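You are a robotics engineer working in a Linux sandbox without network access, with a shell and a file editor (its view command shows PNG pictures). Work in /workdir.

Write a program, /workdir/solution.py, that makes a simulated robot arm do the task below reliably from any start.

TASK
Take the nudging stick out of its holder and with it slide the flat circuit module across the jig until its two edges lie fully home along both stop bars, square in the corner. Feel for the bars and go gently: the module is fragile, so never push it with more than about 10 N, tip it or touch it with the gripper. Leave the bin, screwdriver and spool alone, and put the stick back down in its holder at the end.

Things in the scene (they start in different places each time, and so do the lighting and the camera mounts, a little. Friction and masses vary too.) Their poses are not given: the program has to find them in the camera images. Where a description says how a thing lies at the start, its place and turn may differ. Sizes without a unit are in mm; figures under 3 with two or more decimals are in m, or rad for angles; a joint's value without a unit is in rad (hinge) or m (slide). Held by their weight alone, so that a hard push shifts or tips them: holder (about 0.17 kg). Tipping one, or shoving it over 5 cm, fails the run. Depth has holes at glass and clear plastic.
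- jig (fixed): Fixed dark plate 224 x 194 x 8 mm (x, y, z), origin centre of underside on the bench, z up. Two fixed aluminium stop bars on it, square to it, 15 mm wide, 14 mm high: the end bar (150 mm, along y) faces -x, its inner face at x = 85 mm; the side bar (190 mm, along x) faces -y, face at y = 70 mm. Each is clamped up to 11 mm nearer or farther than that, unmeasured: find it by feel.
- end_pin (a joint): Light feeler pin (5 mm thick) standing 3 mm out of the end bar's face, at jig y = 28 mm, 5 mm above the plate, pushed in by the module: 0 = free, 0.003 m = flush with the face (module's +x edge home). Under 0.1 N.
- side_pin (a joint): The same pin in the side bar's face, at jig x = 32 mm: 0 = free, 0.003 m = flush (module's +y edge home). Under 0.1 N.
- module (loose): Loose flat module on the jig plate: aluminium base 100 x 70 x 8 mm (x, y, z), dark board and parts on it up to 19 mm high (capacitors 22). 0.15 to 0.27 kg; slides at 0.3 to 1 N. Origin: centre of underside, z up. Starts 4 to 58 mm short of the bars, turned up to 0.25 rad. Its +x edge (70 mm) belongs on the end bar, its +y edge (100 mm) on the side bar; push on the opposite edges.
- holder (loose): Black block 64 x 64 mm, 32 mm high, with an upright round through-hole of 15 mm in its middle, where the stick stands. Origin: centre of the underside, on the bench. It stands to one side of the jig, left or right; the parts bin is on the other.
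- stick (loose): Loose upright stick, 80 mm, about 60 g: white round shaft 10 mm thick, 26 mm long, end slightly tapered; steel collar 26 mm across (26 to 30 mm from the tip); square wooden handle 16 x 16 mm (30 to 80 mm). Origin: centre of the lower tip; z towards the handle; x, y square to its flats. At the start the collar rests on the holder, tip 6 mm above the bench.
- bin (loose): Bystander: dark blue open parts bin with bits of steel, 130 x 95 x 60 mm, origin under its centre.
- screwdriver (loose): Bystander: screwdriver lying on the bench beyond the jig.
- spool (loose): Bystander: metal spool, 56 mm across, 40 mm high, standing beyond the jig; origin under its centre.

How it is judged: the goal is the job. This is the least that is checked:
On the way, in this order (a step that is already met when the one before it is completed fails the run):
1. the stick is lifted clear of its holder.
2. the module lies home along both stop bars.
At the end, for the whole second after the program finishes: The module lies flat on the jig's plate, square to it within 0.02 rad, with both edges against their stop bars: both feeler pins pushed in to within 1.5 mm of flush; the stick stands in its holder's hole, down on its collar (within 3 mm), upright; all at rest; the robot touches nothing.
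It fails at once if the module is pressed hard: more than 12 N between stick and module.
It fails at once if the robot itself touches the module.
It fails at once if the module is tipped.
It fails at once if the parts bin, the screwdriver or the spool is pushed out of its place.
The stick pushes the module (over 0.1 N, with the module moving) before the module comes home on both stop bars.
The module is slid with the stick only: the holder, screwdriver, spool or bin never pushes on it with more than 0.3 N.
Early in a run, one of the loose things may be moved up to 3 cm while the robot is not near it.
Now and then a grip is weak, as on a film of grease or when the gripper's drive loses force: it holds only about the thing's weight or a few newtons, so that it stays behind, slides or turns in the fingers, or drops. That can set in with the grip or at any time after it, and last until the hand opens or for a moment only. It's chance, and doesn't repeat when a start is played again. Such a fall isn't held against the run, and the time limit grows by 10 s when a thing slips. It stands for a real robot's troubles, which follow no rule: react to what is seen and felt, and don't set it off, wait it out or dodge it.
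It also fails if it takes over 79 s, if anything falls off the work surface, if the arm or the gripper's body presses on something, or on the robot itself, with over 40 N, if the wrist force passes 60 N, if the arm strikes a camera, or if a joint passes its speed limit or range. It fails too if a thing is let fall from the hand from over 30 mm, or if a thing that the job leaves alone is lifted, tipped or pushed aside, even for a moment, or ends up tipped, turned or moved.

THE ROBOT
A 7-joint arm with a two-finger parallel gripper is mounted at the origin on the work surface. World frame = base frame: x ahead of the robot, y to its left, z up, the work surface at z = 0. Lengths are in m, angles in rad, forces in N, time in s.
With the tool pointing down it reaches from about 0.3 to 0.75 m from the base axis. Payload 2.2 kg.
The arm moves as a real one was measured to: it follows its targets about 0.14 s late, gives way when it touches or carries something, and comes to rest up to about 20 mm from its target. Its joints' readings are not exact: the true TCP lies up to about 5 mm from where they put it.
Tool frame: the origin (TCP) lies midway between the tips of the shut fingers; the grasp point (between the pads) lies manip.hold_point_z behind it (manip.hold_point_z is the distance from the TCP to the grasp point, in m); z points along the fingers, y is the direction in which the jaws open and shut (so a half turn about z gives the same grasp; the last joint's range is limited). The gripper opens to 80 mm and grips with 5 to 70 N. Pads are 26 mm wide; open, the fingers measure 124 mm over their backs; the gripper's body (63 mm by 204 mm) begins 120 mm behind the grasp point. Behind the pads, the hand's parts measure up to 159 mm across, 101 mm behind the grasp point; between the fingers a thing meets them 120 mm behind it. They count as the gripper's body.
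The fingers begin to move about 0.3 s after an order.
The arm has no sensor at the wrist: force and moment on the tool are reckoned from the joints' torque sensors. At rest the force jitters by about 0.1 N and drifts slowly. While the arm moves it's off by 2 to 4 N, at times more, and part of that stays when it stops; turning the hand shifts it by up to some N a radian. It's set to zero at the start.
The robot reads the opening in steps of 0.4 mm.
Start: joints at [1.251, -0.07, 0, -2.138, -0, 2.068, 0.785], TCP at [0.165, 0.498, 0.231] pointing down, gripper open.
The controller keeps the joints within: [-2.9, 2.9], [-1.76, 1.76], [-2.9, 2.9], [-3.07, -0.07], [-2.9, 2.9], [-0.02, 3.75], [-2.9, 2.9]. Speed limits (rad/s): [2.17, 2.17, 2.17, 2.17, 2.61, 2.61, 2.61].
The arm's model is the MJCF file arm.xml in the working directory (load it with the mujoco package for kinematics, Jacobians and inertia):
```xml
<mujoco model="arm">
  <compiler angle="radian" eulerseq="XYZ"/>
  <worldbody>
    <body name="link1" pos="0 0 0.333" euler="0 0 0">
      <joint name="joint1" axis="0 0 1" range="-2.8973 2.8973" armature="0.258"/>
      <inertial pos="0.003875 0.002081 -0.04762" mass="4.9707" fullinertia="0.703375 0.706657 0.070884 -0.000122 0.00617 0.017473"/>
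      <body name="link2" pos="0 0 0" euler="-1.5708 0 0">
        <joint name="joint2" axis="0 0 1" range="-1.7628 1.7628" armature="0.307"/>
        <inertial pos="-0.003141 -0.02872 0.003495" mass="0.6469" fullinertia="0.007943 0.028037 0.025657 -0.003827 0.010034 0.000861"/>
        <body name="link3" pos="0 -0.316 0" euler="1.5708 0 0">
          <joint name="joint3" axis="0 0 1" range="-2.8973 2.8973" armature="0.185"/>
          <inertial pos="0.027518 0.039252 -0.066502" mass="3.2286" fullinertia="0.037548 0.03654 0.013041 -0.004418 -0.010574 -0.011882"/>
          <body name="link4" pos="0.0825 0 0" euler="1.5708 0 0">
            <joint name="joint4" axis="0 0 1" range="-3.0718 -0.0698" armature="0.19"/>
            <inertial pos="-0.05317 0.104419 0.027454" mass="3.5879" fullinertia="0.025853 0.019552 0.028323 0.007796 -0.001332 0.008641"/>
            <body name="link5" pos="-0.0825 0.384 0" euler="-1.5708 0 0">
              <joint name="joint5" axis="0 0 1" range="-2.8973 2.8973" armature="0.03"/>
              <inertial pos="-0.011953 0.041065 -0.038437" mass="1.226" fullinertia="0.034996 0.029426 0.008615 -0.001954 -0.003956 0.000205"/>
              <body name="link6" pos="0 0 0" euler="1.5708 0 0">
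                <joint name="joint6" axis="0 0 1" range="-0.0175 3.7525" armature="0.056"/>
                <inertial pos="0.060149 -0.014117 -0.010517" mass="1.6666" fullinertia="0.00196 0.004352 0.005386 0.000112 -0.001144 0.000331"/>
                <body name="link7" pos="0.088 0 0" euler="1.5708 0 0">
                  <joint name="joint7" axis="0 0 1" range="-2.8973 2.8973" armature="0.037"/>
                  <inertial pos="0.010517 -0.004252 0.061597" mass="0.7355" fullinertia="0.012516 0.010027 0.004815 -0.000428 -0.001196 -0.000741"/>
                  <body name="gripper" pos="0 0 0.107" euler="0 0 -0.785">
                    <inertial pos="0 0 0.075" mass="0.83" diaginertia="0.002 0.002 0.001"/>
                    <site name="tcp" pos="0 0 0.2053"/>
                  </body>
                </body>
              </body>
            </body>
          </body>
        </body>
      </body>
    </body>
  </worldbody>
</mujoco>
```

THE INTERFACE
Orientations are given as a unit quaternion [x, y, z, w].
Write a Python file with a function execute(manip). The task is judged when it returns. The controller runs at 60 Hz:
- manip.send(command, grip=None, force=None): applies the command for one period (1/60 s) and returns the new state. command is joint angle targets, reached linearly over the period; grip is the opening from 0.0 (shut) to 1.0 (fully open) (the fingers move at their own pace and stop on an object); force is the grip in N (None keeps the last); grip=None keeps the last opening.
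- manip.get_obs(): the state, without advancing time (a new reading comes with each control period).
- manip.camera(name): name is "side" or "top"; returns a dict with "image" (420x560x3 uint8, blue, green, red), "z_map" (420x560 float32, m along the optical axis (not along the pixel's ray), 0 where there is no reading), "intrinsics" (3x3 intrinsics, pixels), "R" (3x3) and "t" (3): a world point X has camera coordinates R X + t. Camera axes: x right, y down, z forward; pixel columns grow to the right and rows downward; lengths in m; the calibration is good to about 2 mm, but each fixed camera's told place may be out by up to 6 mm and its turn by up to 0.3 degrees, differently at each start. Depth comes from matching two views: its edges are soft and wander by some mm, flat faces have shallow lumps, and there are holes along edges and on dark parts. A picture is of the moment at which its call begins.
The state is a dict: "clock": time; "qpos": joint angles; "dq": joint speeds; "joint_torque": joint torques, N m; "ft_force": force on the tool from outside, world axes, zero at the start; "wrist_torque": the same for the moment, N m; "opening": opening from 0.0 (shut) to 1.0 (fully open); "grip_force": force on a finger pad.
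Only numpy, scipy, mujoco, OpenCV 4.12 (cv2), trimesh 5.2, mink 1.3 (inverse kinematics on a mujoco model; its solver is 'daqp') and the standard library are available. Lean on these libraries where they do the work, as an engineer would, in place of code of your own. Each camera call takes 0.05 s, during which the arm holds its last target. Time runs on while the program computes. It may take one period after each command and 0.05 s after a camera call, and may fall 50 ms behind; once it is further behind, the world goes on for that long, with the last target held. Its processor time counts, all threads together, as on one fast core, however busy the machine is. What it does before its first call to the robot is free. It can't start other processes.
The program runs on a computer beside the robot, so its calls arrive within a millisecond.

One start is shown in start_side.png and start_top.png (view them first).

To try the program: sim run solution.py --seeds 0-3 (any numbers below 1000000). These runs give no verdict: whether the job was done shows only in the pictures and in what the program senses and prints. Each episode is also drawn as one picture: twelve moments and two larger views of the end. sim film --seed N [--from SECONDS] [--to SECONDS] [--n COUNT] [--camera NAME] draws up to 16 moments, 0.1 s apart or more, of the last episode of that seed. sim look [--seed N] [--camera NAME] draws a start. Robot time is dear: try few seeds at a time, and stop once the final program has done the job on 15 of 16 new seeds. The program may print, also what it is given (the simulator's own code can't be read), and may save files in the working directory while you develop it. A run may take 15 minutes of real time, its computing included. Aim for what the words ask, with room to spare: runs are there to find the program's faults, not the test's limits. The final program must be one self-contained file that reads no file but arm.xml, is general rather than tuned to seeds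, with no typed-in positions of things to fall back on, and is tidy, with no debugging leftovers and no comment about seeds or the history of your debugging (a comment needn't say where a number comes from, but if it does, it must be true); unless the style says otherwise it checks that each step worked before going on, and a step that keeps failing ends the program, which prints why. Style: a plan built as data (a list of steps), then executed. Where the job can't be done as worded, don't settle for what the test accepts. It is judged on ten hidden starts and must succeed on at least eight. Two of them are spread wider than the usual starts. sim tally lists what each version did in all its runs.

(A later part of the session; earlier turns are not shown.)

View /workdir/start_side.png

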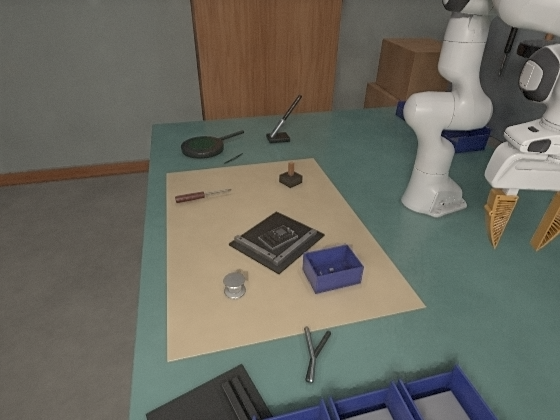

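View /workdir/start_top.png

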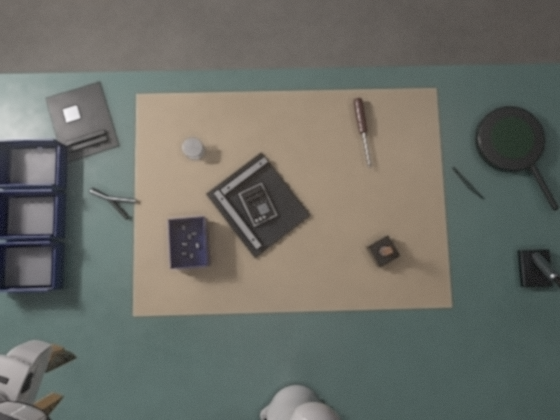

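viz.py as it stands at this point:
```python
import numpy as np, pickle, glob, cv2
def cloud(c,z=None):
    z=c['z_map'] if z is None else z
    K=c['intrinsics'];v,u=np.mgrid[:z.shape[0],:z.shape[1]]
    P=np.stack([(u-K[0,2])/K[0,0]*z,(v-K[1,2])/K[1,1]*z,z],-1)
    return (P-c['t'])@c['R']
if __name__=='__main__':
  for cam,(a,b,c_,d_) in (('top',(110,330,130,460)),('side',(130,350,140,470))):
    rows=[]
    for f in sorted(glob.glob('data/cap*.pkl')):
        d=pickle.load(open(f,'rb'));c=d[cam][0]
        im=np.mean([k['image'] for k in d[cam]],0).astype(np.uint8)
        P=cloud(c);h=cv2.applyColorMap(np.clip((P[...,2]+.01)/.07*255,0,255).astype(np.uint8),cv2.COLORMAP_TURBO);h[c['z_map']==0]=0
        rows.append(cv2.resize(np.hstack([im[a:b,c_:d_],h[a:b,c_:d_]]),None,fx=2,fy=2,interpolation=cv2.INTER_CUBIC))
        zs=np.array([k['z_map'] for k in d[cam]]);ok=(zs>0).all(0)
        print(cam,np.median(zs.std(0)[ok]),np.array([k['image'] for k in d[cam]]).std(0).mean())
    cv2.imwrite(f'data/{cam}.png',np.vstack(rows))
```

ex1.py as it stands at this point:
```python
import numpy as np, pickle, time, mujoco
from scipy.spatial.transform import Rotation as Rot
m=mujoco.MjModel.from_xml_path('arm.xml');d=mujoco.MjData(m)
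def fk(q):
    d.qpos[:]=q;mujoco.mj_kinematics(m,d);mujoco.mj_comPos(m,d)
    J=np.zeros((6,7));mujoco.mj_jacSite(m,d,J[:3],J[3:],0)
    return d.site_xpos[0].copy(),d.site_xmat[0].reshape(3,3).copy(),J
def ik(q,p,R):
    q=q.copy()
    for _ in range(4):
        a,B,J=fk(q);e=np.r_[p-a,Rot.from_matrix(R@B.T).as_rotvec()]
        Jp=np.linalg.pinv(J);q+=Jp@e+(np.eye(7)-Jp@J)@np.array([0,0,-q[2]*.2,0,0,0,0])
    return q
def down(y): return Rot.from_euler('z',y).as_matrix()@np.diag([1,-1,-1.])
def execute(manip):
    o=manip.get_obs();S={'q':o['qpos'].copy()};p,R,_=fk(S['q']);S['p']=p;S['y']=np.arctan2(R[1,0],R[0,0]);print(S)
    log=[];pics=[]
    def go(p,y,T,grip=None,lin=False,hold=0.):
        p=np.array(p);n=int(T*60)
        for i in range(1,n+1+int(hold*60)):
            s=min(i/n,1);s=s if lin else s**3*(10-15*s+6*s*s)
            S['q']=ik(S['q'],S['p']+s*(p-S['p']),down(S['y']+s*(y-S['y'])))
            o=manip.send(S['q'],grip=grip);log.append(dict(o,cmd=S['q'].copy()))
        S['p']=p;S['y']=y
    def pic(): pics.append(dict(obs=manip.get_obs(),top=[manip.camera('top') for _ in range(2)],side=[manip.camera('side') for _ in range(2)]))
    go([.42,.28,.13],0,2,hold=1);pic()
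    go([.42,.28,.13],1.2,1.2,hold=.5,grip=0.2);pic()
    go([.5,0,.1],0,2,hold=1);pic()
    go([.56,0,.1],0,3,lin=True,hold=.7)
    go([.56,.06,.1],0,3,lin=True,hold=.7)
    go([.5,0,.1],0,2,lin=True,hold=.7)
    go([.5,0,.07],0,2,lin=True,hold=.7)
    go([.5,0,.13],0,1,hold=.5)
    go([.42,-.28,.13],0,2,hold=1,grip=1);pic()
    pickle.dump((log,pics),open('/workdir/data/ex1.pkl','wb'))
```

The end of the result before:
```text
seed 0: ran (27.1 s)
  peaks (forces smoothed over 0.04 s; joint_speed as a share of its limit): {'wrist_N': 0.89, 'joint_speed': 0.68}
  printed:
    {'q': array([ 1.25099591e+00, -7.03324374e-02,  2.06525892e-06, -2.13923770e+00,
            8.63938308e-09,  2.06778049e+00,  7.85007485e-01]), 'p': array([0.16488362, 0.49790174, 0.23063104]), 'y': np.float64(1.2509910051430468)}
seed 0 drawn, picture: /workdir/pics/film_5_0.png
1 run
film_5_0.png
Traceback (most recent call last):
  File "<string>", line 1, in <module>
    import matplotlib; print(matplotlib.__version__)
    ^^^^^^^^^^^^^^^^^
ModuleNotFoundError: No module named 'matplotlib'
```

```bash
cd /workdir; cat > plot.py <<'E'
import numpy as np, cv2
COL=[(0,0,220),(0,160,0),(220,0,0),(0,160,200),(200,0,200),(160,160,0),(0,0,0)]
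def plot(t,panels,fn,W=1500,H=220):
    ims=[]
    for name,Y in panels:
        Y=np.array(Y,float).reshape(len(t),-1);im=np.full((H,W,3),255,np.uint8)
        lo,hi=np.nanmin(Y),np.nanmax(Y)+1e-9
        X=(60+(t-t[0])/(t[-1]-t[0])*(W-70))
        for s in np.arange(np.ceil(t[0]),t[-1],1):
            x=int(np.interp(s,t,X));cv2.line(im,(x,0),(x,H),(230,230,230));
            if t[-1]-t[0]<35 or s%2==0: cv2.putText(im,'%d'%s,(x,H-2),0,.35,(0,0,0))
        for v in np.linspace(lo,hi,5):
            y=int(H-15-(v-lo)/(hi-lo)*(H-30));cv2.line(im,(60,y),(W,y),(230,230,230));cv2.putText(im,'%.3g'%v,(0,y),0,.4,(0,0,0))
        for k in range(Y.shape[1]):
            cv2.polylines(im,[np.c_[X,H-15-(Y[:,k]-lo)/(hi-lo)*(H-30)].astype(np.int32)],False,COL[k%7],1,cv2.LINE_AA)
        cv2.putText(im,name,(70,12),0,.5,(0,0,0));ims.append(im)
    cv2.imwrite(fn,np.vstack(ims))
E
cat > a1.py <<'E'
import pickle,numpy as np,cv2
from ex1 import fk
from plot import plot
log,pics=pickle.load(open('data/ex1.pkl','rb'))
A={k:np.array([l[k] for l in log]) for k in log[0]};t=A['clock']
P=np.array([fk(q)[0] for q in A['qpos']]);C=np.array([fk(q)[0] for q in A['cmd']])
Cd=np.array([np.interp(t-.14,t,C[:,i]) for i in range(3)]).T
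Qd=np.array([np.interp(t-.14,t,A['cmd'][:,i]) for i in range(7)]).T
plot(t,[('p',P),('err mm (delayed)',np.clip((P-Cd)*1e3,-25,25)),('qerr',np.clip(A['qpos']-Qd,-.05,.05)),('dq',np.clip(A['dq'],-.1,.1)),('F',A['ft_force']),('M',A['wrist_torque']),('open',A['opening'])],'data/p.png')
cv2.imwrite('data/q.png',np.vstack([np.hstack([p['top'][0]['image'],p['side'][0]['image']]) for p in pics]))
E
python a1.py
```

View /workdir/data/p.png

View /workdir/data/q.png

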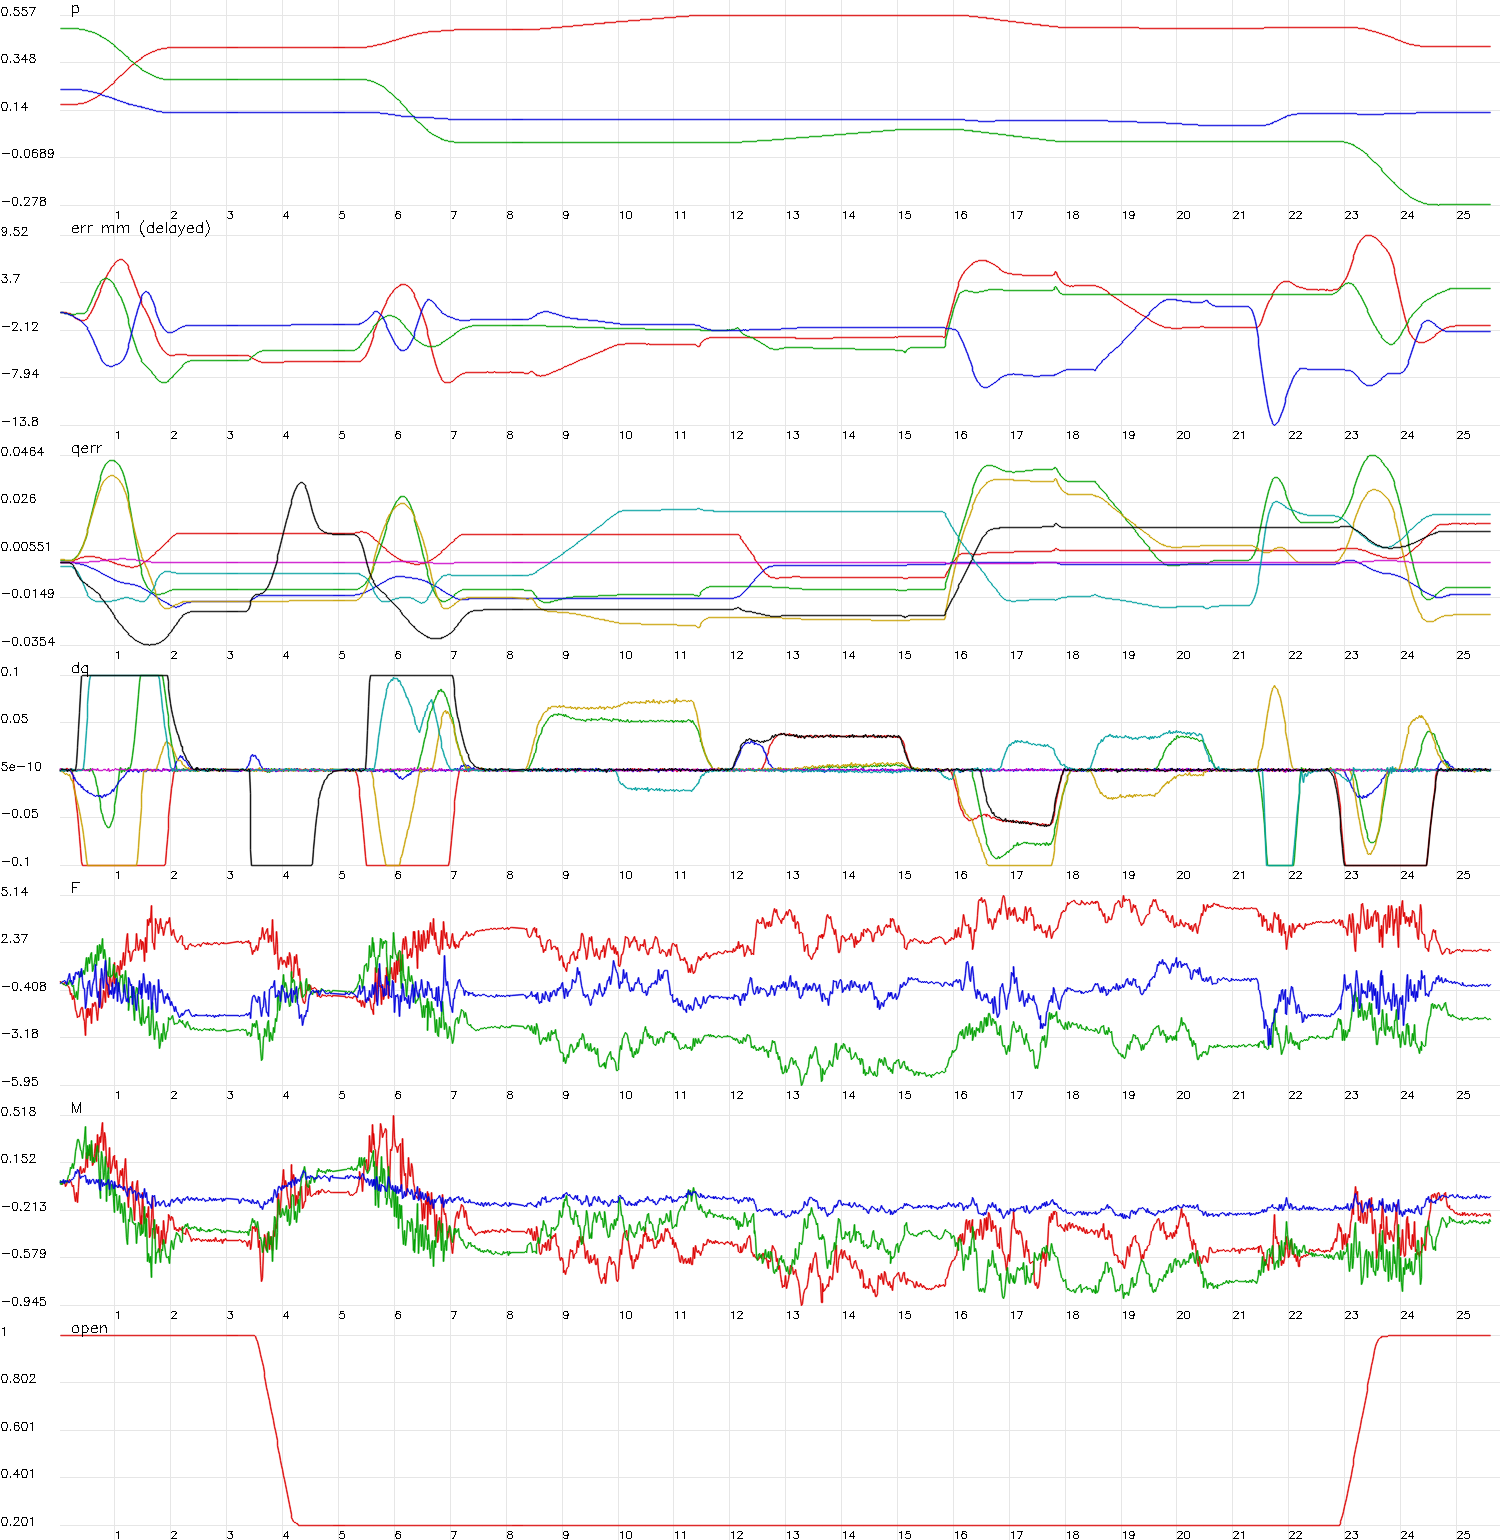

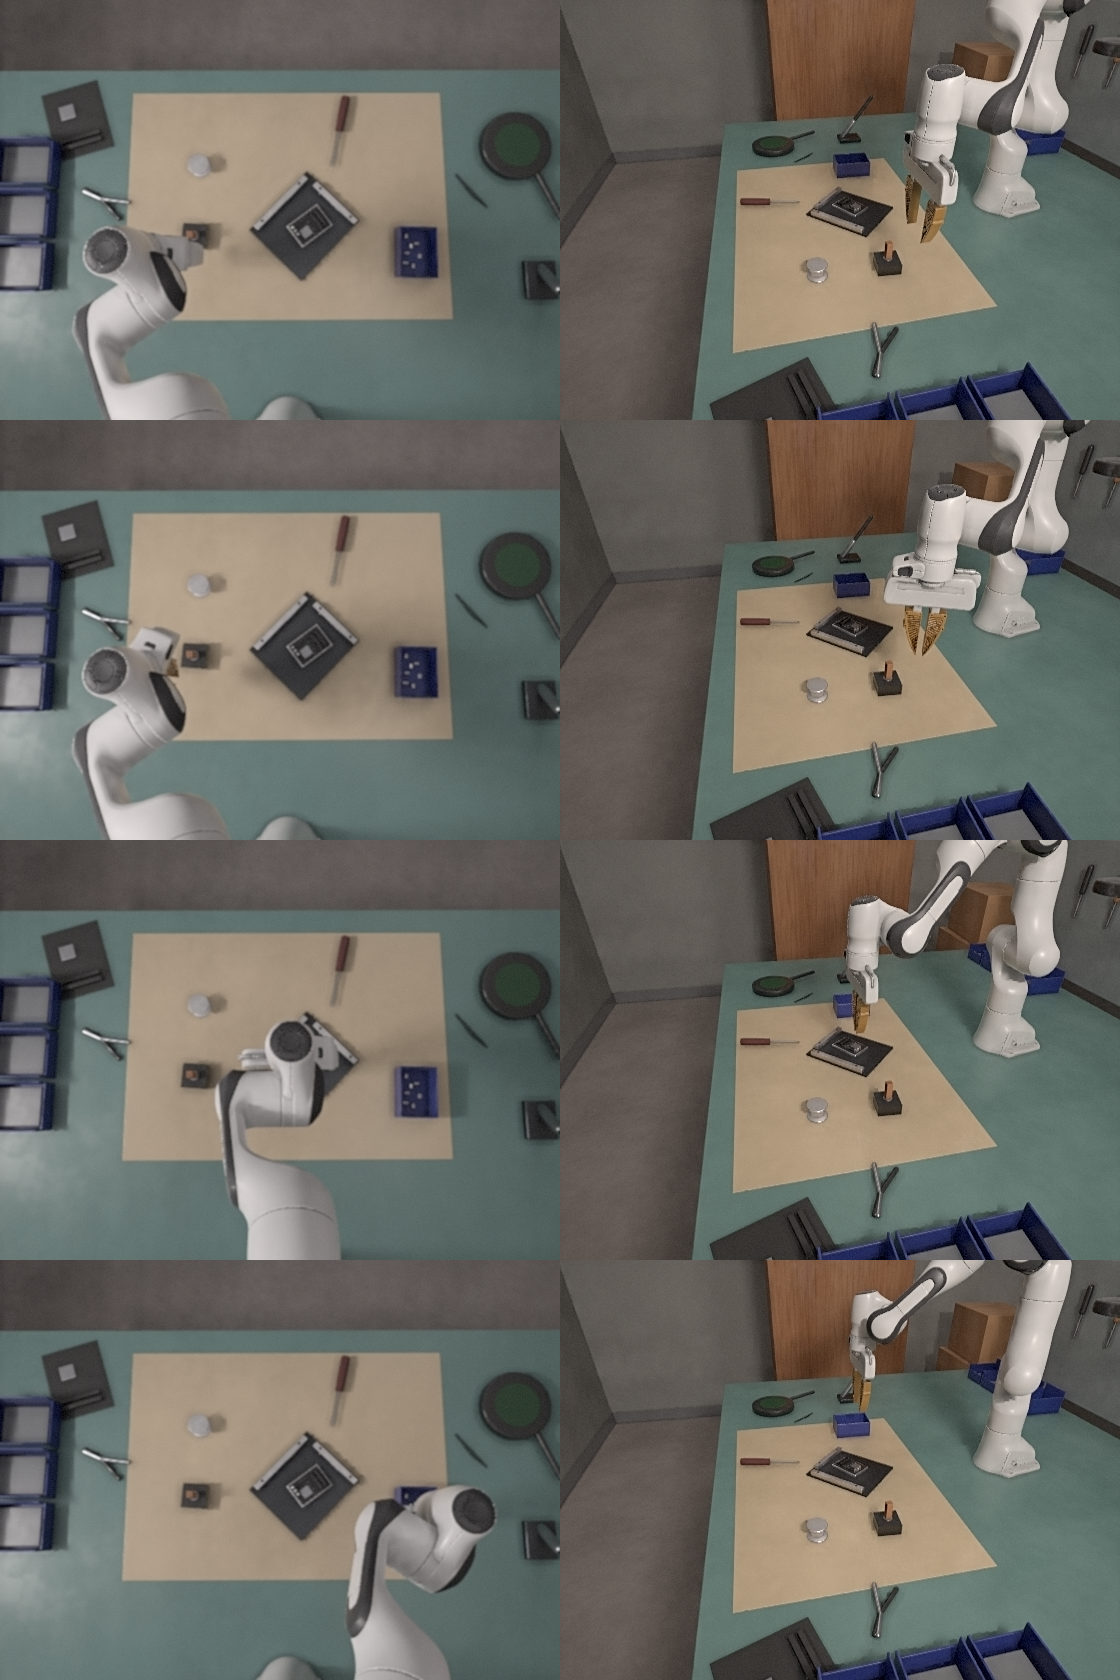

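```bash
cd /workdir; cat > a2.py <<'E'
import pickle,numpy as np,cv2,mujoco
from ex1 import fk,m,d
from plot import plot
np.set_printoptions(precision=3,suppress=True,linewidth=150)
log,pics=pickle.load(open('data/ex1.pkl','rb'))
A={k:np.array([l[k] for l in log]) for k in log[0]};t=A['clock']
Js=np.array([fk(q)[2] for q in A['qpos']])
G=[]
for q in A['qpos']:
    d.qpos[:]=q;d.qvel[:]=0;mujoco.mj_forward(m,d);G.append(d.qfrc_bias.copy())
res=A['joint_torque']-np.array(G)
te=np.einsum('nij,ni->nj',Js,np.c_[A['ft_force'],A['wrist_torque']])
e=A['cmd']-A['qpos']
Kq=np.diag([40,30,50,25,35,25,10.]);Kd=np.diag([4,6,5,5,3,2,1.])
pan=[]
for kx in (400,750):
    tau=np.array([(J.T@np.diag([kx]*3+[15]*3)@J+Kq)@x-(J.T@np.diag([37]*3+[2]*3)@J+Kd)@v for J,x,v in zip(Js,e,A['dq'])])
    pan.append(('tau%d'%kx,np.clip(tau,-3,3)))
F3=[];F3w=[]
for J,x in zip(Js,te):
    Jt=J[:3]+np.cross(J[3:].T,[0,0,-.045]).T
    F3.append(np.linalg.lstsq(Jt.T,x,rcond=None)[0])
plot(t,pan+[('res',np.clip(res,-2,2)),('te',te),('F',A['ft_force']),('F3',F3)],'data/p.png',H=270)
s=(t>8)&(t<21);print(te[s].std(0),res[s].std(0),A['ft_force'][s].std(0),np.std(np.array(F3)[s],0));print(np.corrcoef(te[s].T,res[s].T)[:7,7:])
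E
python a2.py
```

View /workdir/data/p.png

```text
[0.563 0.637 0.648 0.887 0.268 0.551 0.049] [1.149 1.199 0.989 1.401 0.273 0.323 0.404] [1.056 0.897 0.647] [1.312 0.934 0.676]
[[-0.918 -0.289 -0.829 -0.388 -0.712  0.562 -0.418]
 [ 0.203 -0.152  0.494  0.877  0.703  0.05   0.718]
 [-0.925 -0.272 -0.831 -0.402 -0.721  0.583 -0.429]
 [-0.255 -0.018 -0.564 -0.919 -0.771  0.012 -0.803]
 [-0.88  -0.219 -0.879 -0.576 -0.834  0.476 -0.567]
 [-0.271 -0.163 -0.588 -0.908 -0.78   0.052 -0.829]
 [ 0.06  -0.125 -0.306 -0.769 -0.535 -0.12  -0.698]]
```

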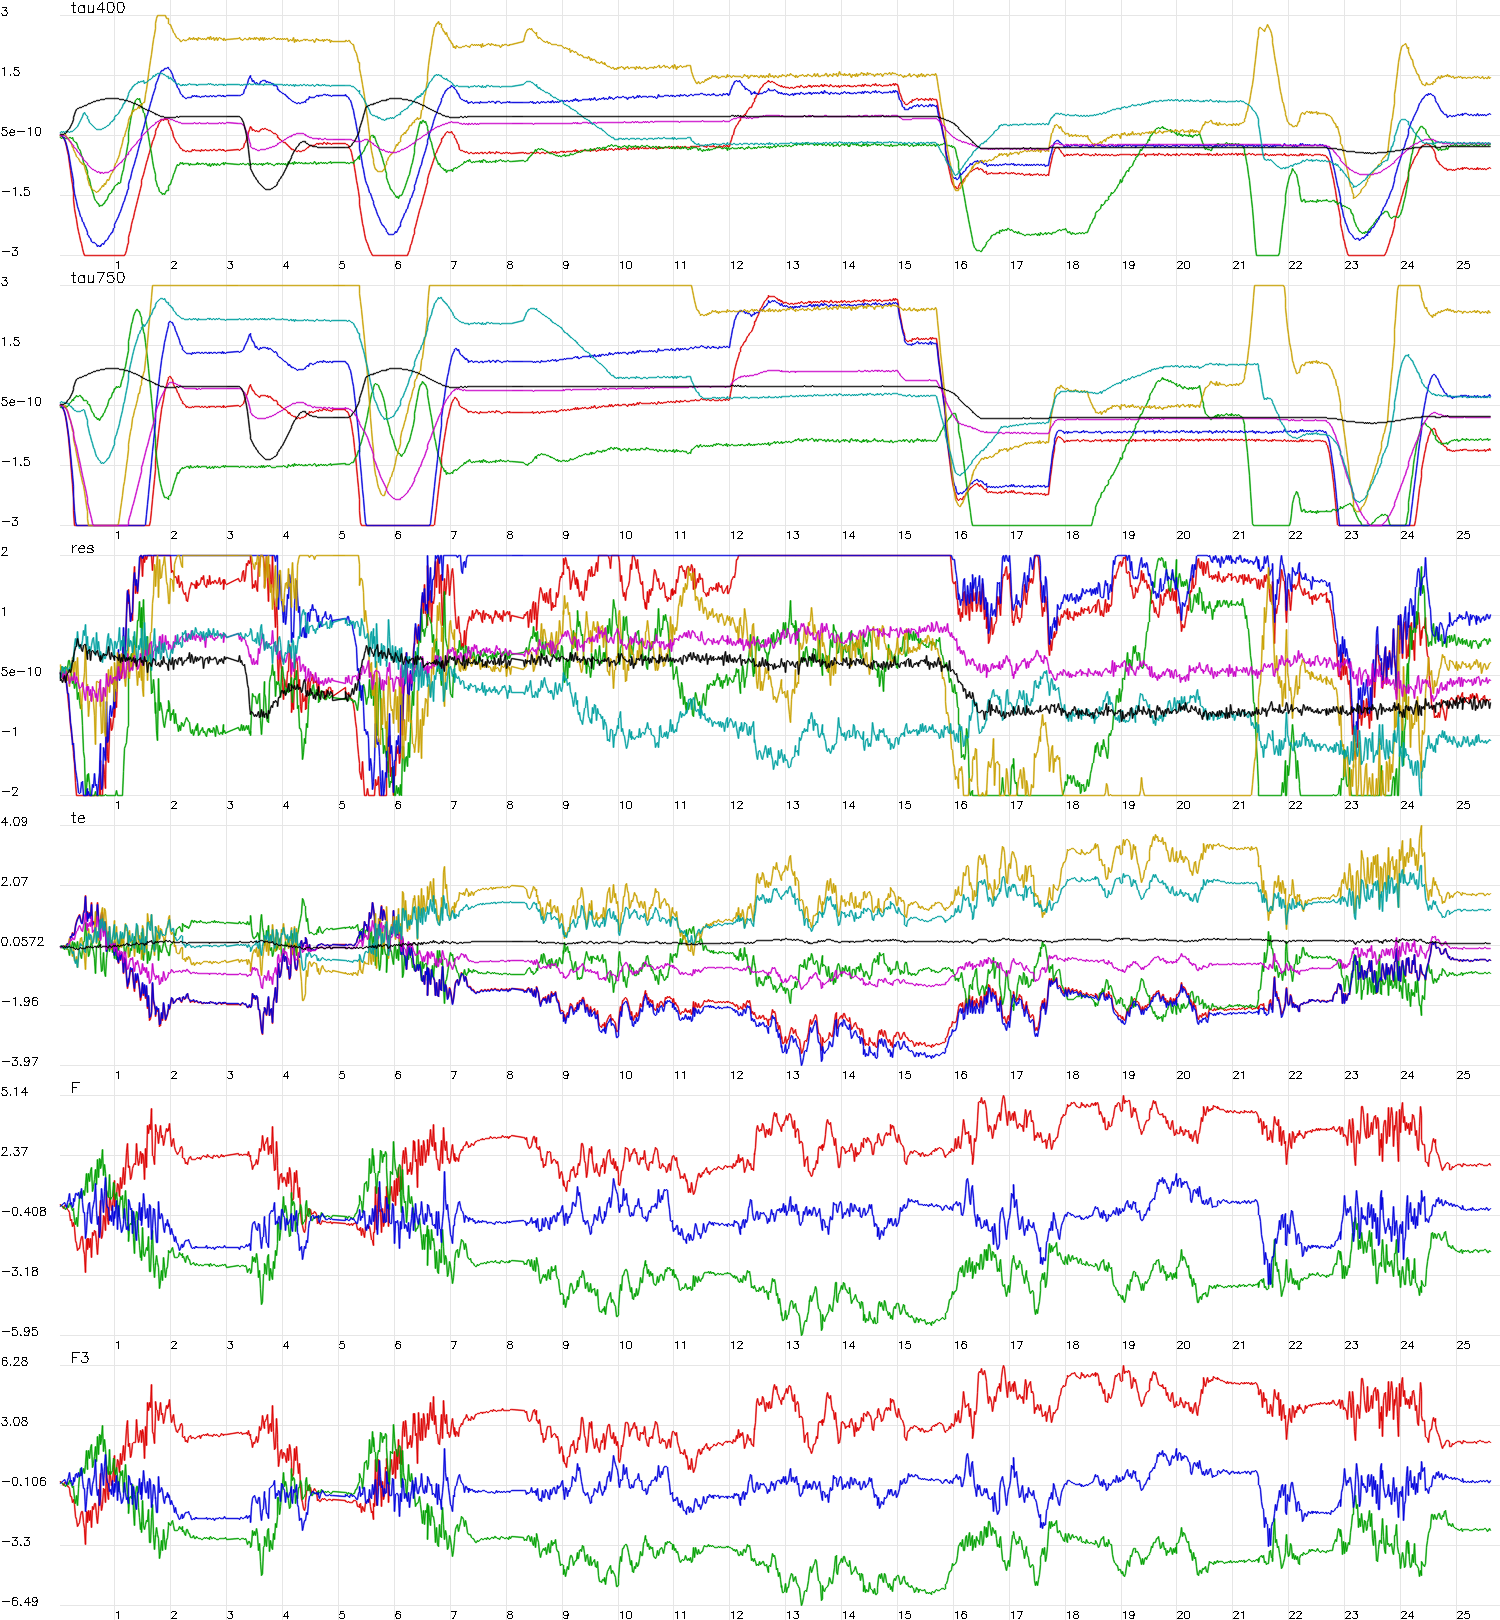

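```bash
cd /workdir; cat > a3.py <<'E'
exec(open('a2.py').read().split("Kq=")[0])
from scipy.optimize import least_squares
F=A['ft_force'];M=A['wrist_torque']
print(np.linalg.lstsq(F,M,rcond=None)[0])
Mt=M-np.cross([0,0,-.2053],F)
te=np.einsum('nij,ni->nj',Js,np.c_[F,Mt]);mot=res+te
def model(x,dl):
    c=np.array([np.interp(t-dl,t,A['cmd'][:,i]) for i in range(7)]).T;e=c-A['qpos'];v=A['dq']
    w=np.einsum('nij,nj->ni',Js,e)*np.repeat(x[14:16],3)-np.einsum('nij,nj->ni',Js,v)*np.repeat(x[16:18],3)
    return np.einsum('nij,ni->nj',Js,w)+e*x[:7]-v*x[7:14]
x0=np.r_[40,30,50,25,35,25,10.,4,6,5,5,3,2,1,400,15,37,2]
for dl in (0,.008,.017,.025,.033,.05):
    r=least_squares(lambda x:(model(x,dl)-mot).ravel(),x0,loss='soft_l1',f_scale=.1);print(dl,r.cost,r.x)
    if dl==0 or r.cost<best[0]: best=(r.cost,r.x,dl)
tau=model(best[1],best[2])
plot(t,[('mot',np.clip(mot,-3,3)),('model',np.clip(tau,-3,3)),('diff',mot-tau),('Mt',Mt),('dq',np.clip(A['dq'],-.1,.1))],'data/p.png',H=300)
v=A['dq']
for j in range(7):
    s=abs(v[:,j])>.01
    if s.sum()>10:print(j,np.linalg.lstsq(np.c_[np.sign(v[s,j]),v[s,j],np.ones(s.sum())],mot[s,j],rcond=None)[0])
E
python a3.py
```

View /workdir/data/p.png

```text
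[[ 0.015 -0.178 -0.044]
 [ 0.157 -0.009  0.013]
 [ 0.031 -0.004  0.   ]]
0 77.13121227629952 [  44.259   52.266   46.182   31.936 -303.559   30.058   16.574    6.513    7.963    4.79     9.352    0.276    3.737    2.195  236.675    3.298
   24.592    0.562]
0.008 73.5627266294145 [  45.049   52.373   46.303   31.382 -290.297   30.141   16.523    6.273    7.737    3.547    9.028    0.864    3.552    2.045  241.027    3.548
   23.37     0.57 ]
0.017 71.32425526322231 [  46.184   52.457   46.355   30.734 -274.159   30.265   16.517    6.004    7.478    2.088    8.659    1.595    3.337    1.887  246.197    3.779
   21.979    0.566]
0.025 71.21028564200952 [  46.988   52.626   46.319   30.301 -260.418   30.386   16.523    5.711    7.288    0.797    8.357    2.15     3.12     1.757  250.014    3.871
   20.597    0.545]
0.033 72.66007938445345 [  47.53    52.922   46.23    29.962 -246.935   30.522   16.545    5.374    7.149   -0.627    8.074    2.548    2.886    1.636  253.284    3.862
   19.115    0.511]
0.05 79.06667886706948 [  47.745   53.387   45.959   29.838 -220.925   30.687   16.616    4.529    6.724   -3.96     7.547    2.911    2.298    1.377  255.915    3.64
   15.463    0.423]
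0 [ 0.902 -0.571  0.145]
1 [ 1.525 -0.679 -1.275]
2 [0.812 4.962 0.003]
3 [ 0.918 -1.478  0.606]
5 [0.51  0.227 0.109]
6 [ 0.393 -0.057 -0.01 ]
```

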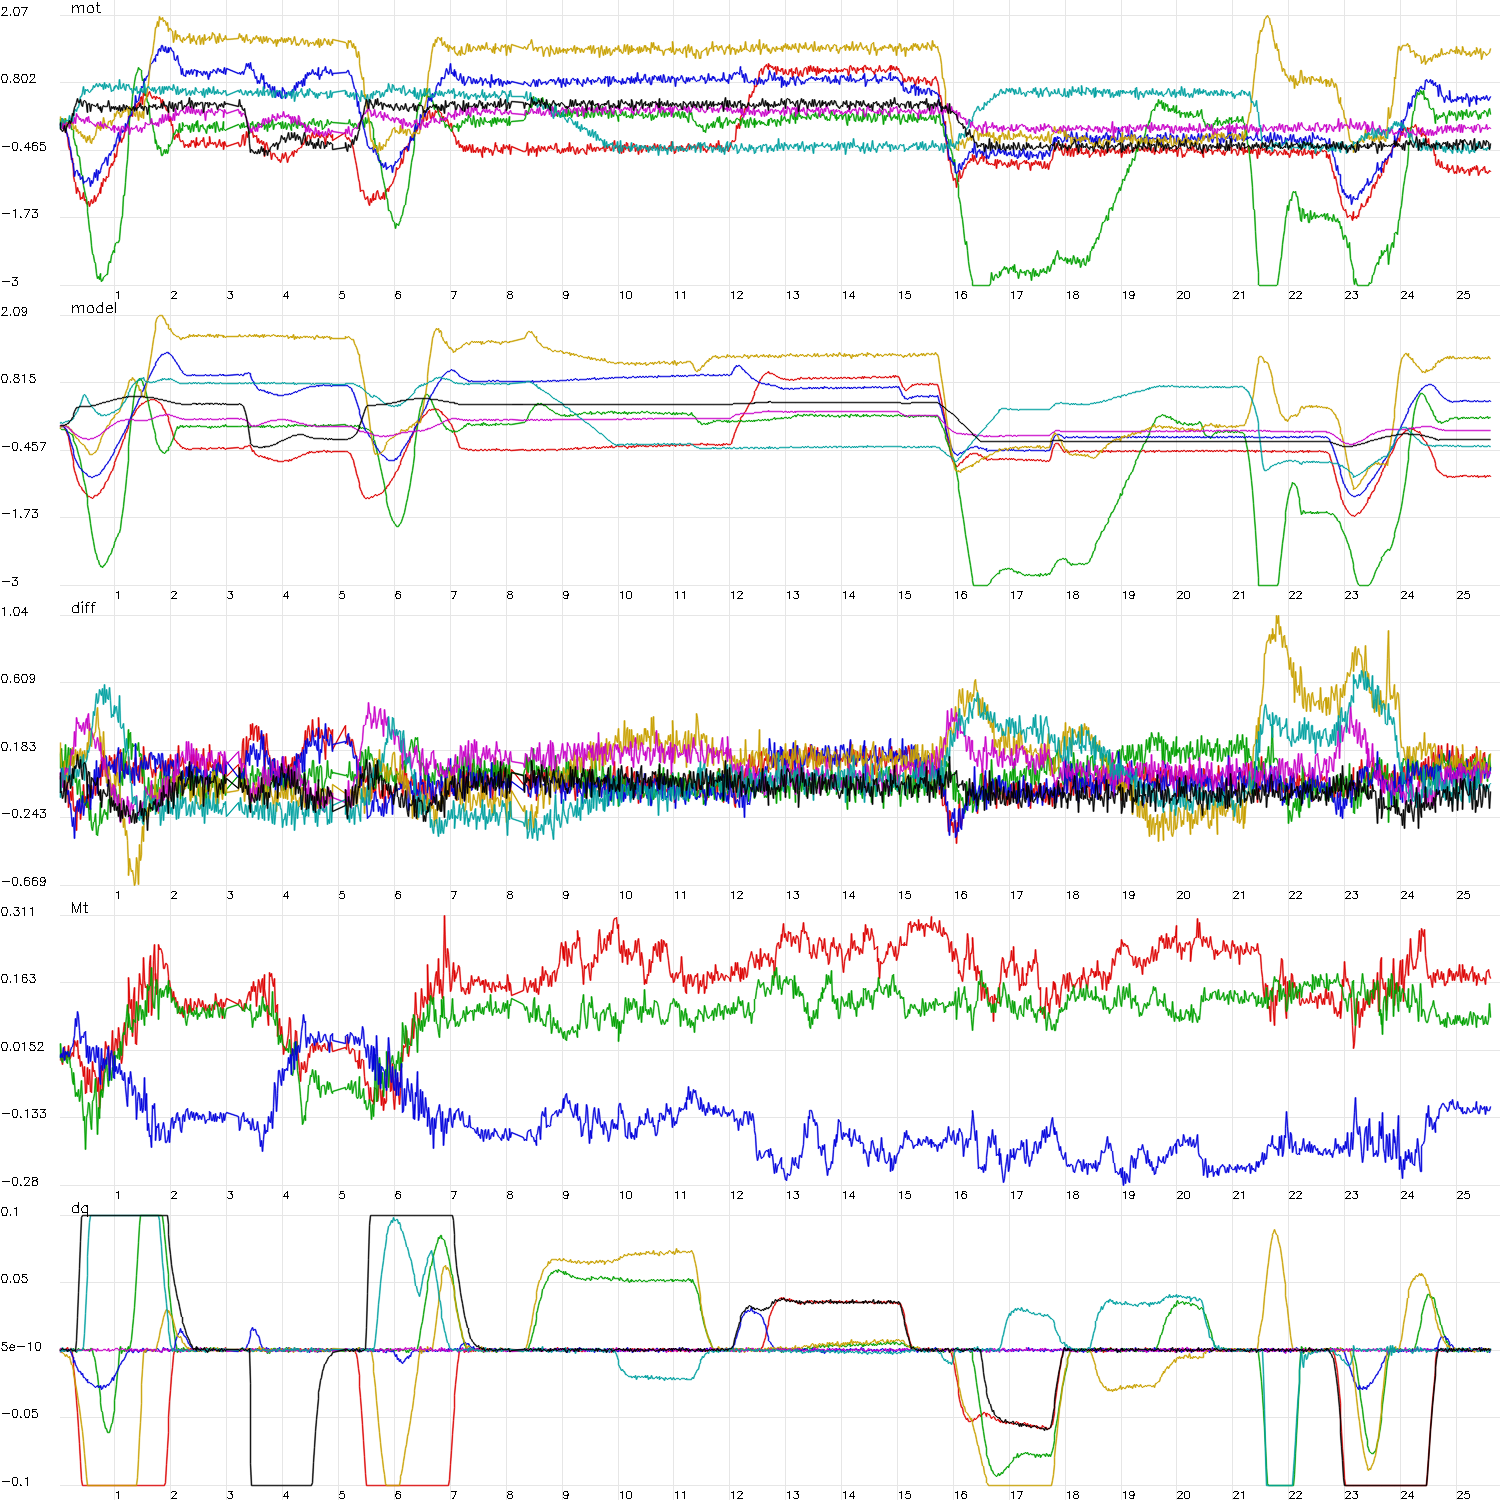

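```bash
cd /workdir; cat > a4.py <<'E'
exec(open('a2.py').read().split("Kq=")[0])
from scipy.optimize import least_squares
F=A['ft_force'];M=A['wrist_torque']
def shift(h):
    J=Js.copy();J[:,:3]+=np.cross(Js[:,3:].transpose(0,2,1),[0,0,h]).transpose(0,2,1);return J
acc=np.gradient(A['dq'],t,axis=0)
def model(x):
    dl=x[19];J=shift(x[18])
    c=np.array([np.interp(t-dl,t,A['cmd'][:,i]) for i in range(7)]).T;e=c-A['qpos'];v=A['dq']
    w=np.einsum('nij,nj->ni',J,e)*np.repeat(x[14:16],3)-np.einsum('nij,nj->ni',J,v)*np.repeat(x[16:18],3)
    return np.einsum('nij,ni->nj',J,w)+e*x[:7]-v*x[7:14]
mot=lambda x:res+np.einsum('nij,ni->nj',shift(x[20]),np.c_[F,M])
x0=np.r_[40,30,50,25,35,25,10.,4,6,5,5,3,2,1,400,15,37,2,.2,.02,.2]
r=least_squares(lambda x:np.r_[(model(x)-mot(x)).ravel(),(x-x0)[:14]/x0[:14]*.3],x0,loss='soft_l1',f_scale=.1,x_scale=x0);print(r.cost,r.x)
print((model(r.x)-mot(r.x)).std(0))
x=x0.copy();x[18:]=r.x[18:];print((model(x)-mot(x)).std(0))
tau=model(r.x);v=A['dq']
for j in range(7):
  for sg in (1,-1):
    s=(sg*v[:,j]>.008)&(abs(acc[:,j])<.15)
    if s.sum()>10:print(j,sg,np.percentile(tau[s,j],[10,50,90]))
plot(t,[('model',np.clip(tau,-3,3)),('diff',mot(r.x)-tau)],'data/p.png',H=400)
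E
python a4.py
```

View /workdir/data/p.png

```text
30.063295402444233 [ 39.677  31.207  50.733  27.603 -38.719  25.005   7.797   4.473   5.506   9.181   6.667   3.025   1.424   0.521 383.273  15.806  27.844   1.834
   0.205   0.04    0.197]
[0.074 0.087 0.077 0.083 0.06  0.06  0.067]
[0.311 0.113 0.383 0.087 0.087 0.062 0.167]
0 1 [0.961 0.992 1.022]
0 -1 [-0.733 -0.7   -0.54 ]
1 1 [0.023 0.107 0.228]
1 -1 [-3.025 -2.849 -2.774]
2 1 [0.636 0.758 0.999]
2 -1 [-1.412 -0.997 -0.441]
3 1 [1.322 1.349 1.453]
3 -1 [-0.34  -0.281 -0.221]
5 1 [0.597 0.61  0.621]
5 -1 [-0.441 -0.433 -0.405]
6 1 [0.38  0.423 0.428]
6 -1 [-0.305 -0.301 -0.298]
```

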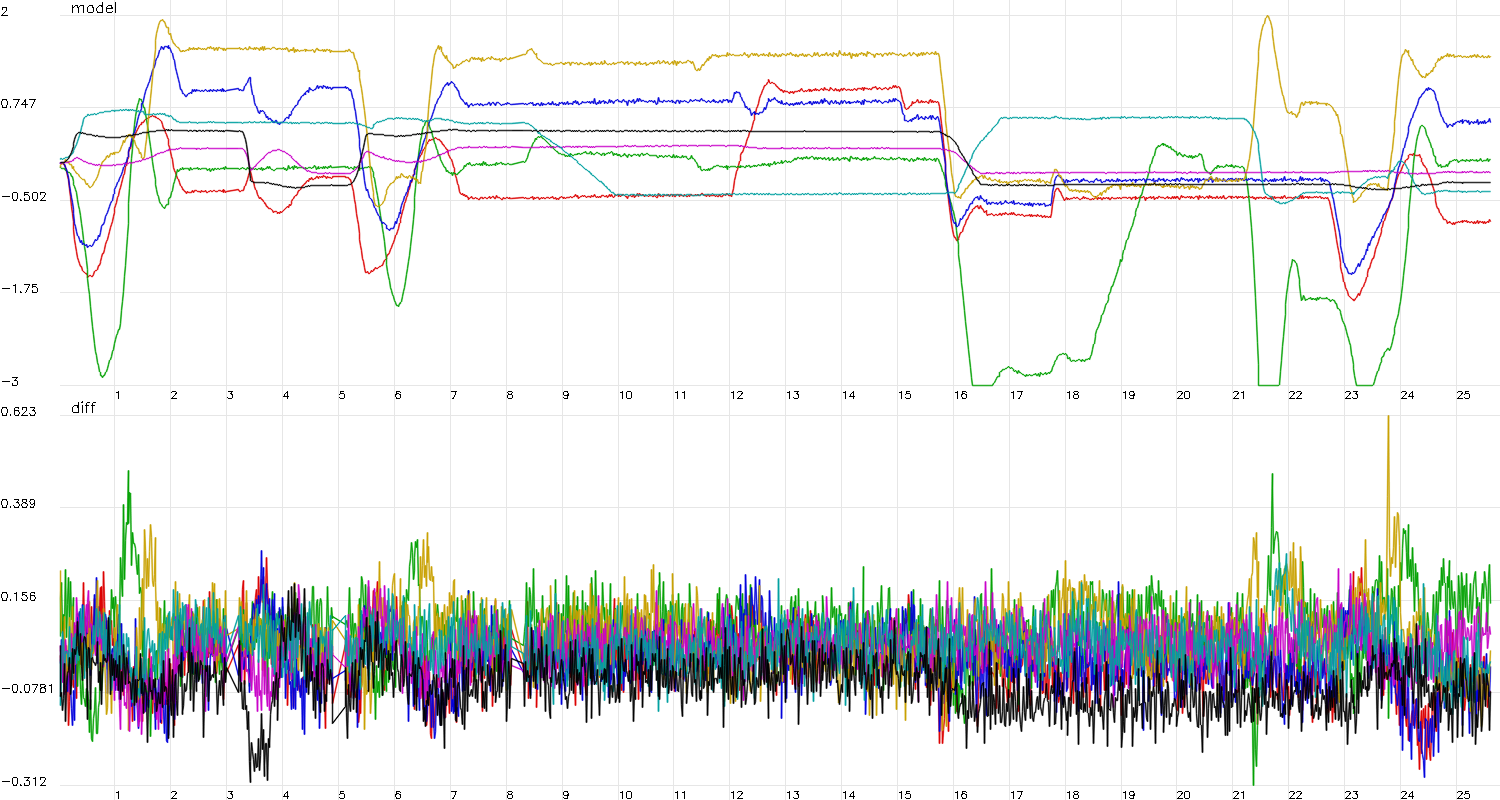

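```bash
cd /workdir; cat > a5.py <<'E'
import pickle,glob,numpy as np,cv2
from viz import cloud
from ex1 import fk
def proj(c,X):
    p=(np.asarray(X)@c['R'].T+c['t'])@c['intrinsics'].T;return p[...,:2]/p[...,2:]
def crop(c,uv,r,s=300,depth=False):
    im=c['image']
    if depth:
        im=cv2.applyColorMap(np.clip((c['z_map']-depth+.05)/.1*255,0,255).astype(np.uint8),cv2.COLORMAP_TURBO)
    return cv2.resize(cv2.getRectSubPix(im,(2*r,2*r),(round(uv[0])+.5,round(uv[1])+.5)),(s,s),interpolation=cv2.INTER_CUBIC if not depth else cv2.INTER_NEAREST)
if __name__=='__main__':
  rows=[]
  for f in sorted(glob.glob('data/cap*.pkl')):
    d=pickle.load(open(f,'rb'));c=d['top'][0];P=cloud(c)
    s=(P[...,2]>.072)&(P[...,2]<.1)&(P[...,0]>.3)&(P[...,0]<.7)&(abs(P[...,1])<.4);h=np.median(P[s],0);h[2]=.05
    s=(P[...,2]>.015)&(P[...,2]<.035)&(P[...,0]>.35)&(P[...,0]<.7)&(abs(P[...,1])<.15);j=np.median(P[s],0)
    print(h,j);k=d['side'][0]
    rows.append(np.hstack([crop(c,proj(c,h),20),crop(k,proj(k,h),20),crop(c,proj(c,j),45),crop(k,proj(k,j),45)]))
  log,pics=pickle.load(open('data/ex1.pkl','rb'))
  for dep in (0,1):
    r=[]
    for p in pics:
      x=fk(p['obs']['qpos'])[0]+[0,0,.04];k=p['side'][0];r.append(crop(k,proj(k,x),40,depth=dep*(k['R']@x+k['t'])[2]))
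    rows.append(np.hstack(r))
  cv2.imwrite('data/p.png',np.vstack(rows))
E
python a5.py
```

View /workdir/data/p.png

```text
[0.45865148 0.32712894 0.05      ] [0.51215616 0.04707136 0.02071288]
[0.48487445 0.24523948 0.05      ] [ 0.52612934 -0.04828141  0.02011162]
[ 0.52540737 -0.2552372   0.05      ] [0.55968356 0.03538968 0.02149089]
[ 0.4821116  -0.19569336  0.05      ] [0.46683655 0.12555486 0.01923126]
```

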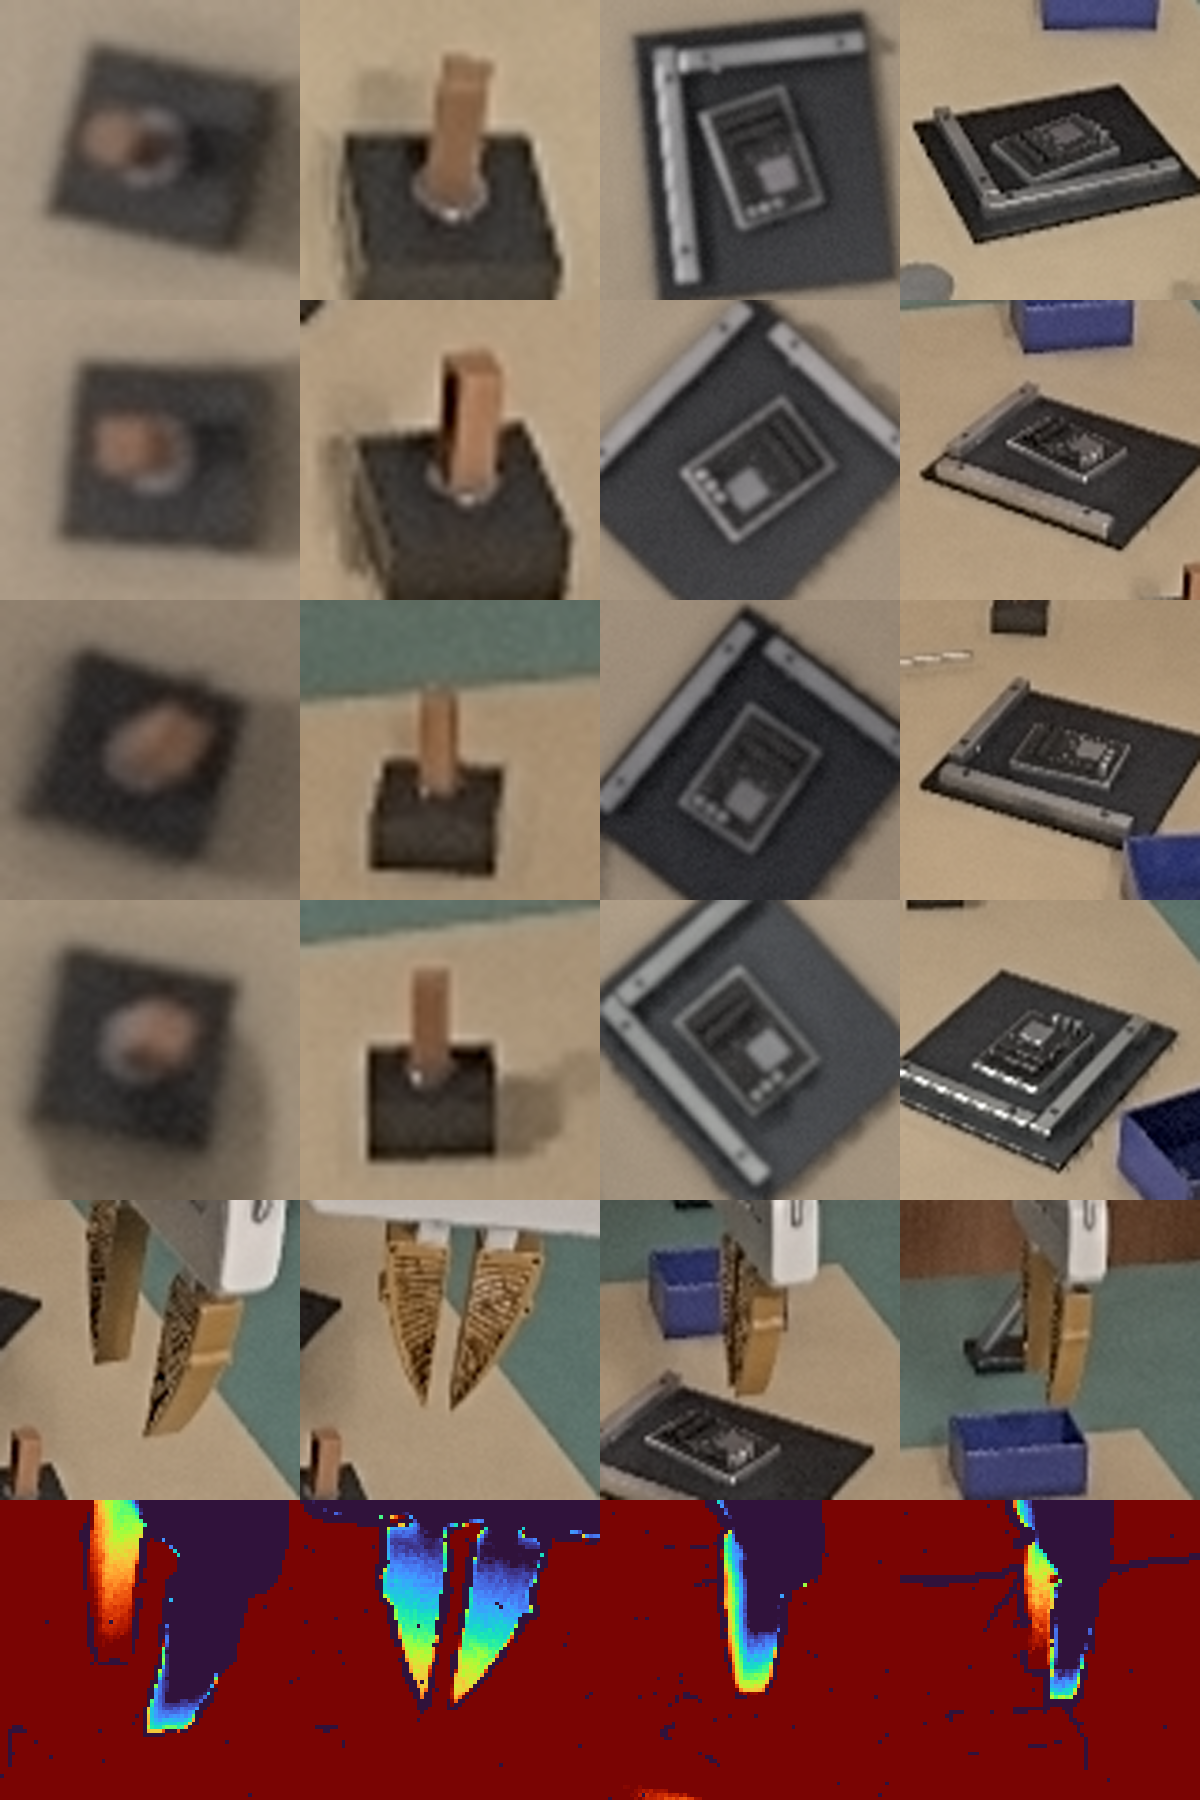

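```bash
cd /workdir; cat > twin.py <<'E'
"""offline stand-in for the arm, from the identified servo"""
import numpy as np, mujoco, pickle
KQ=np.array([40,30,50,25,35,25,10.]);DQ=np.array([4,6,5,5,3,2,1.]);KX=np.array([400]*3+[15]*3);DX=np.array([37]*3+[2]*3)
FR=np.array([.85,1.48,.8,.82,.6,.52,.36]);BI=np.array([.15,-1.37,0,.53,0,.09,.06])
class Twin:
    hold_point_z=.0189
    def __init__(s,delay=.025,fr=FR,bias=BI,world='',hand='',ds=1.):
        x=open('arm.xml').read().replace('<site name="tcp"','<site name="fl"/>'+hand+'<site name="tcp"').replace('</worldbody>',world+'</worldbody>').replace('<worldbody>','<option timestep="0.00166666667" cone="elliptic" impratio="10" noslip_iterations="3"/><worldbody>').replace('<body name="link','<body gravcomp="1" name="link').replace('<body name="gripper"','<body gravcomp="1" name="gripper"')
        s.m=m=mujoco.MjModel.from_xml_string(x);s.d=mujoco.MjData(m);m.dof_frictionloss[:7]=fr;s.bias=bias;s.delay=delay;s.ds=ds
        s.d.qpos[:7]=[1.251,-.0703,0,-2.1392,0,2.0678,.785];s.T=[-1,0];s.C=[s.d.qpos[:7].copy()]*2;mujoco.mj_forward(m,s.d);s.F=np.zeros(3);s.fl=m.site('fl').id
    def get_obs(s): return dict(clock=s.d.time,qpos=s.d.qpos[:7]+np.random.randn(7)*5e-6,dq=s.d.qvel[:7]+np.random.randn(7)*1e-3,ft_force=s.F.copy(),opening=.2,grip_force=40.,wrist_torque=np.zeros(3))
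    def send(s,c,grip=None,force=None):
        m,d=s.m,s.d;s.T=s.T[-8:]+[d.time+1/60];s.C=s.C[-8:]+[np.array(c)];C=np.array(s.C);J=np.zeros((6,m.nv))
        for _ in range(10):
            c=np.array([np.interp(d.time-s.delay,s.T,C[:,i]) for i in range(7)]);mujoco.mj_jacSite(m,d,J[:3],J[3:],s.fl);j=J[:,:7]
            e=c-d.qpos[:7];v=d.qvel[:7]*s.ds
            d.qfrc_applied[:7]=KQ*e-DQ*v+j.T@(KX*(j@e)-DX*(j@v))-s.bias;mujoco.mj_step(m,d)
        return s.get_obs()
if __name__=='__main__':
    from ex1 import fk
    log,_=pickle.load(open('data/ex1.pkl','rb'))
    for dl in (0,.012,.025,.04):
      for ds in (.85,1,1.15):
        w=Twin(dl,ds=ds);E=[]
        for l in log:
            while w.d.time<l['clock']-1.5/60: w.send(w.C[-1])
            E.append(fk(w.send(l['cmd'])['qpos'])[0]-fk(l['qpos'])[0])
        print(dl,ds,np.sqrt(np.mean(np.square(E),0))*1e3,np.abs(E).max()*1e3)
E
python twin.py
```

```text
0 0.85 [1.975333   2.97747029 1.00558442] 10.803642871403923
0 1 [1.24955418 1.86977378 0.57540345] 7.075425565829602
0 1.15 [0.58692398 0.99592975 0.38662586] 3.3969933475531677
0.012 0.85 [1.42972795 2.08564916 0.77198204] 7.57338860570006
0.012 1 [0.71989385 1.08183739 0.35280869] 3.8553620848661985
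0.012 1.15 [0.3044381  0.90851599 0.37201955] 2.9481172565144487
0.025 0.85 [0.89733571 1.21723882 0.56649881] 4.1204485955746435
0.025 1 [0.39912594 0.81504133 0.26743217] 2.3205888515409057
0.025 1.15 [0.76714387 1.6276727  0.54162082] 5.878822698260233
0.04 0.85 [0.61227889 0.88745723 0.47927817] 2.840711730004608
0.04 1 [0.86128433 1.63850841 0.48107351] 5.484352969439666
0.04 1.15 [1.46723458 2.70950802 0.82958147] 9.257222931318697
```

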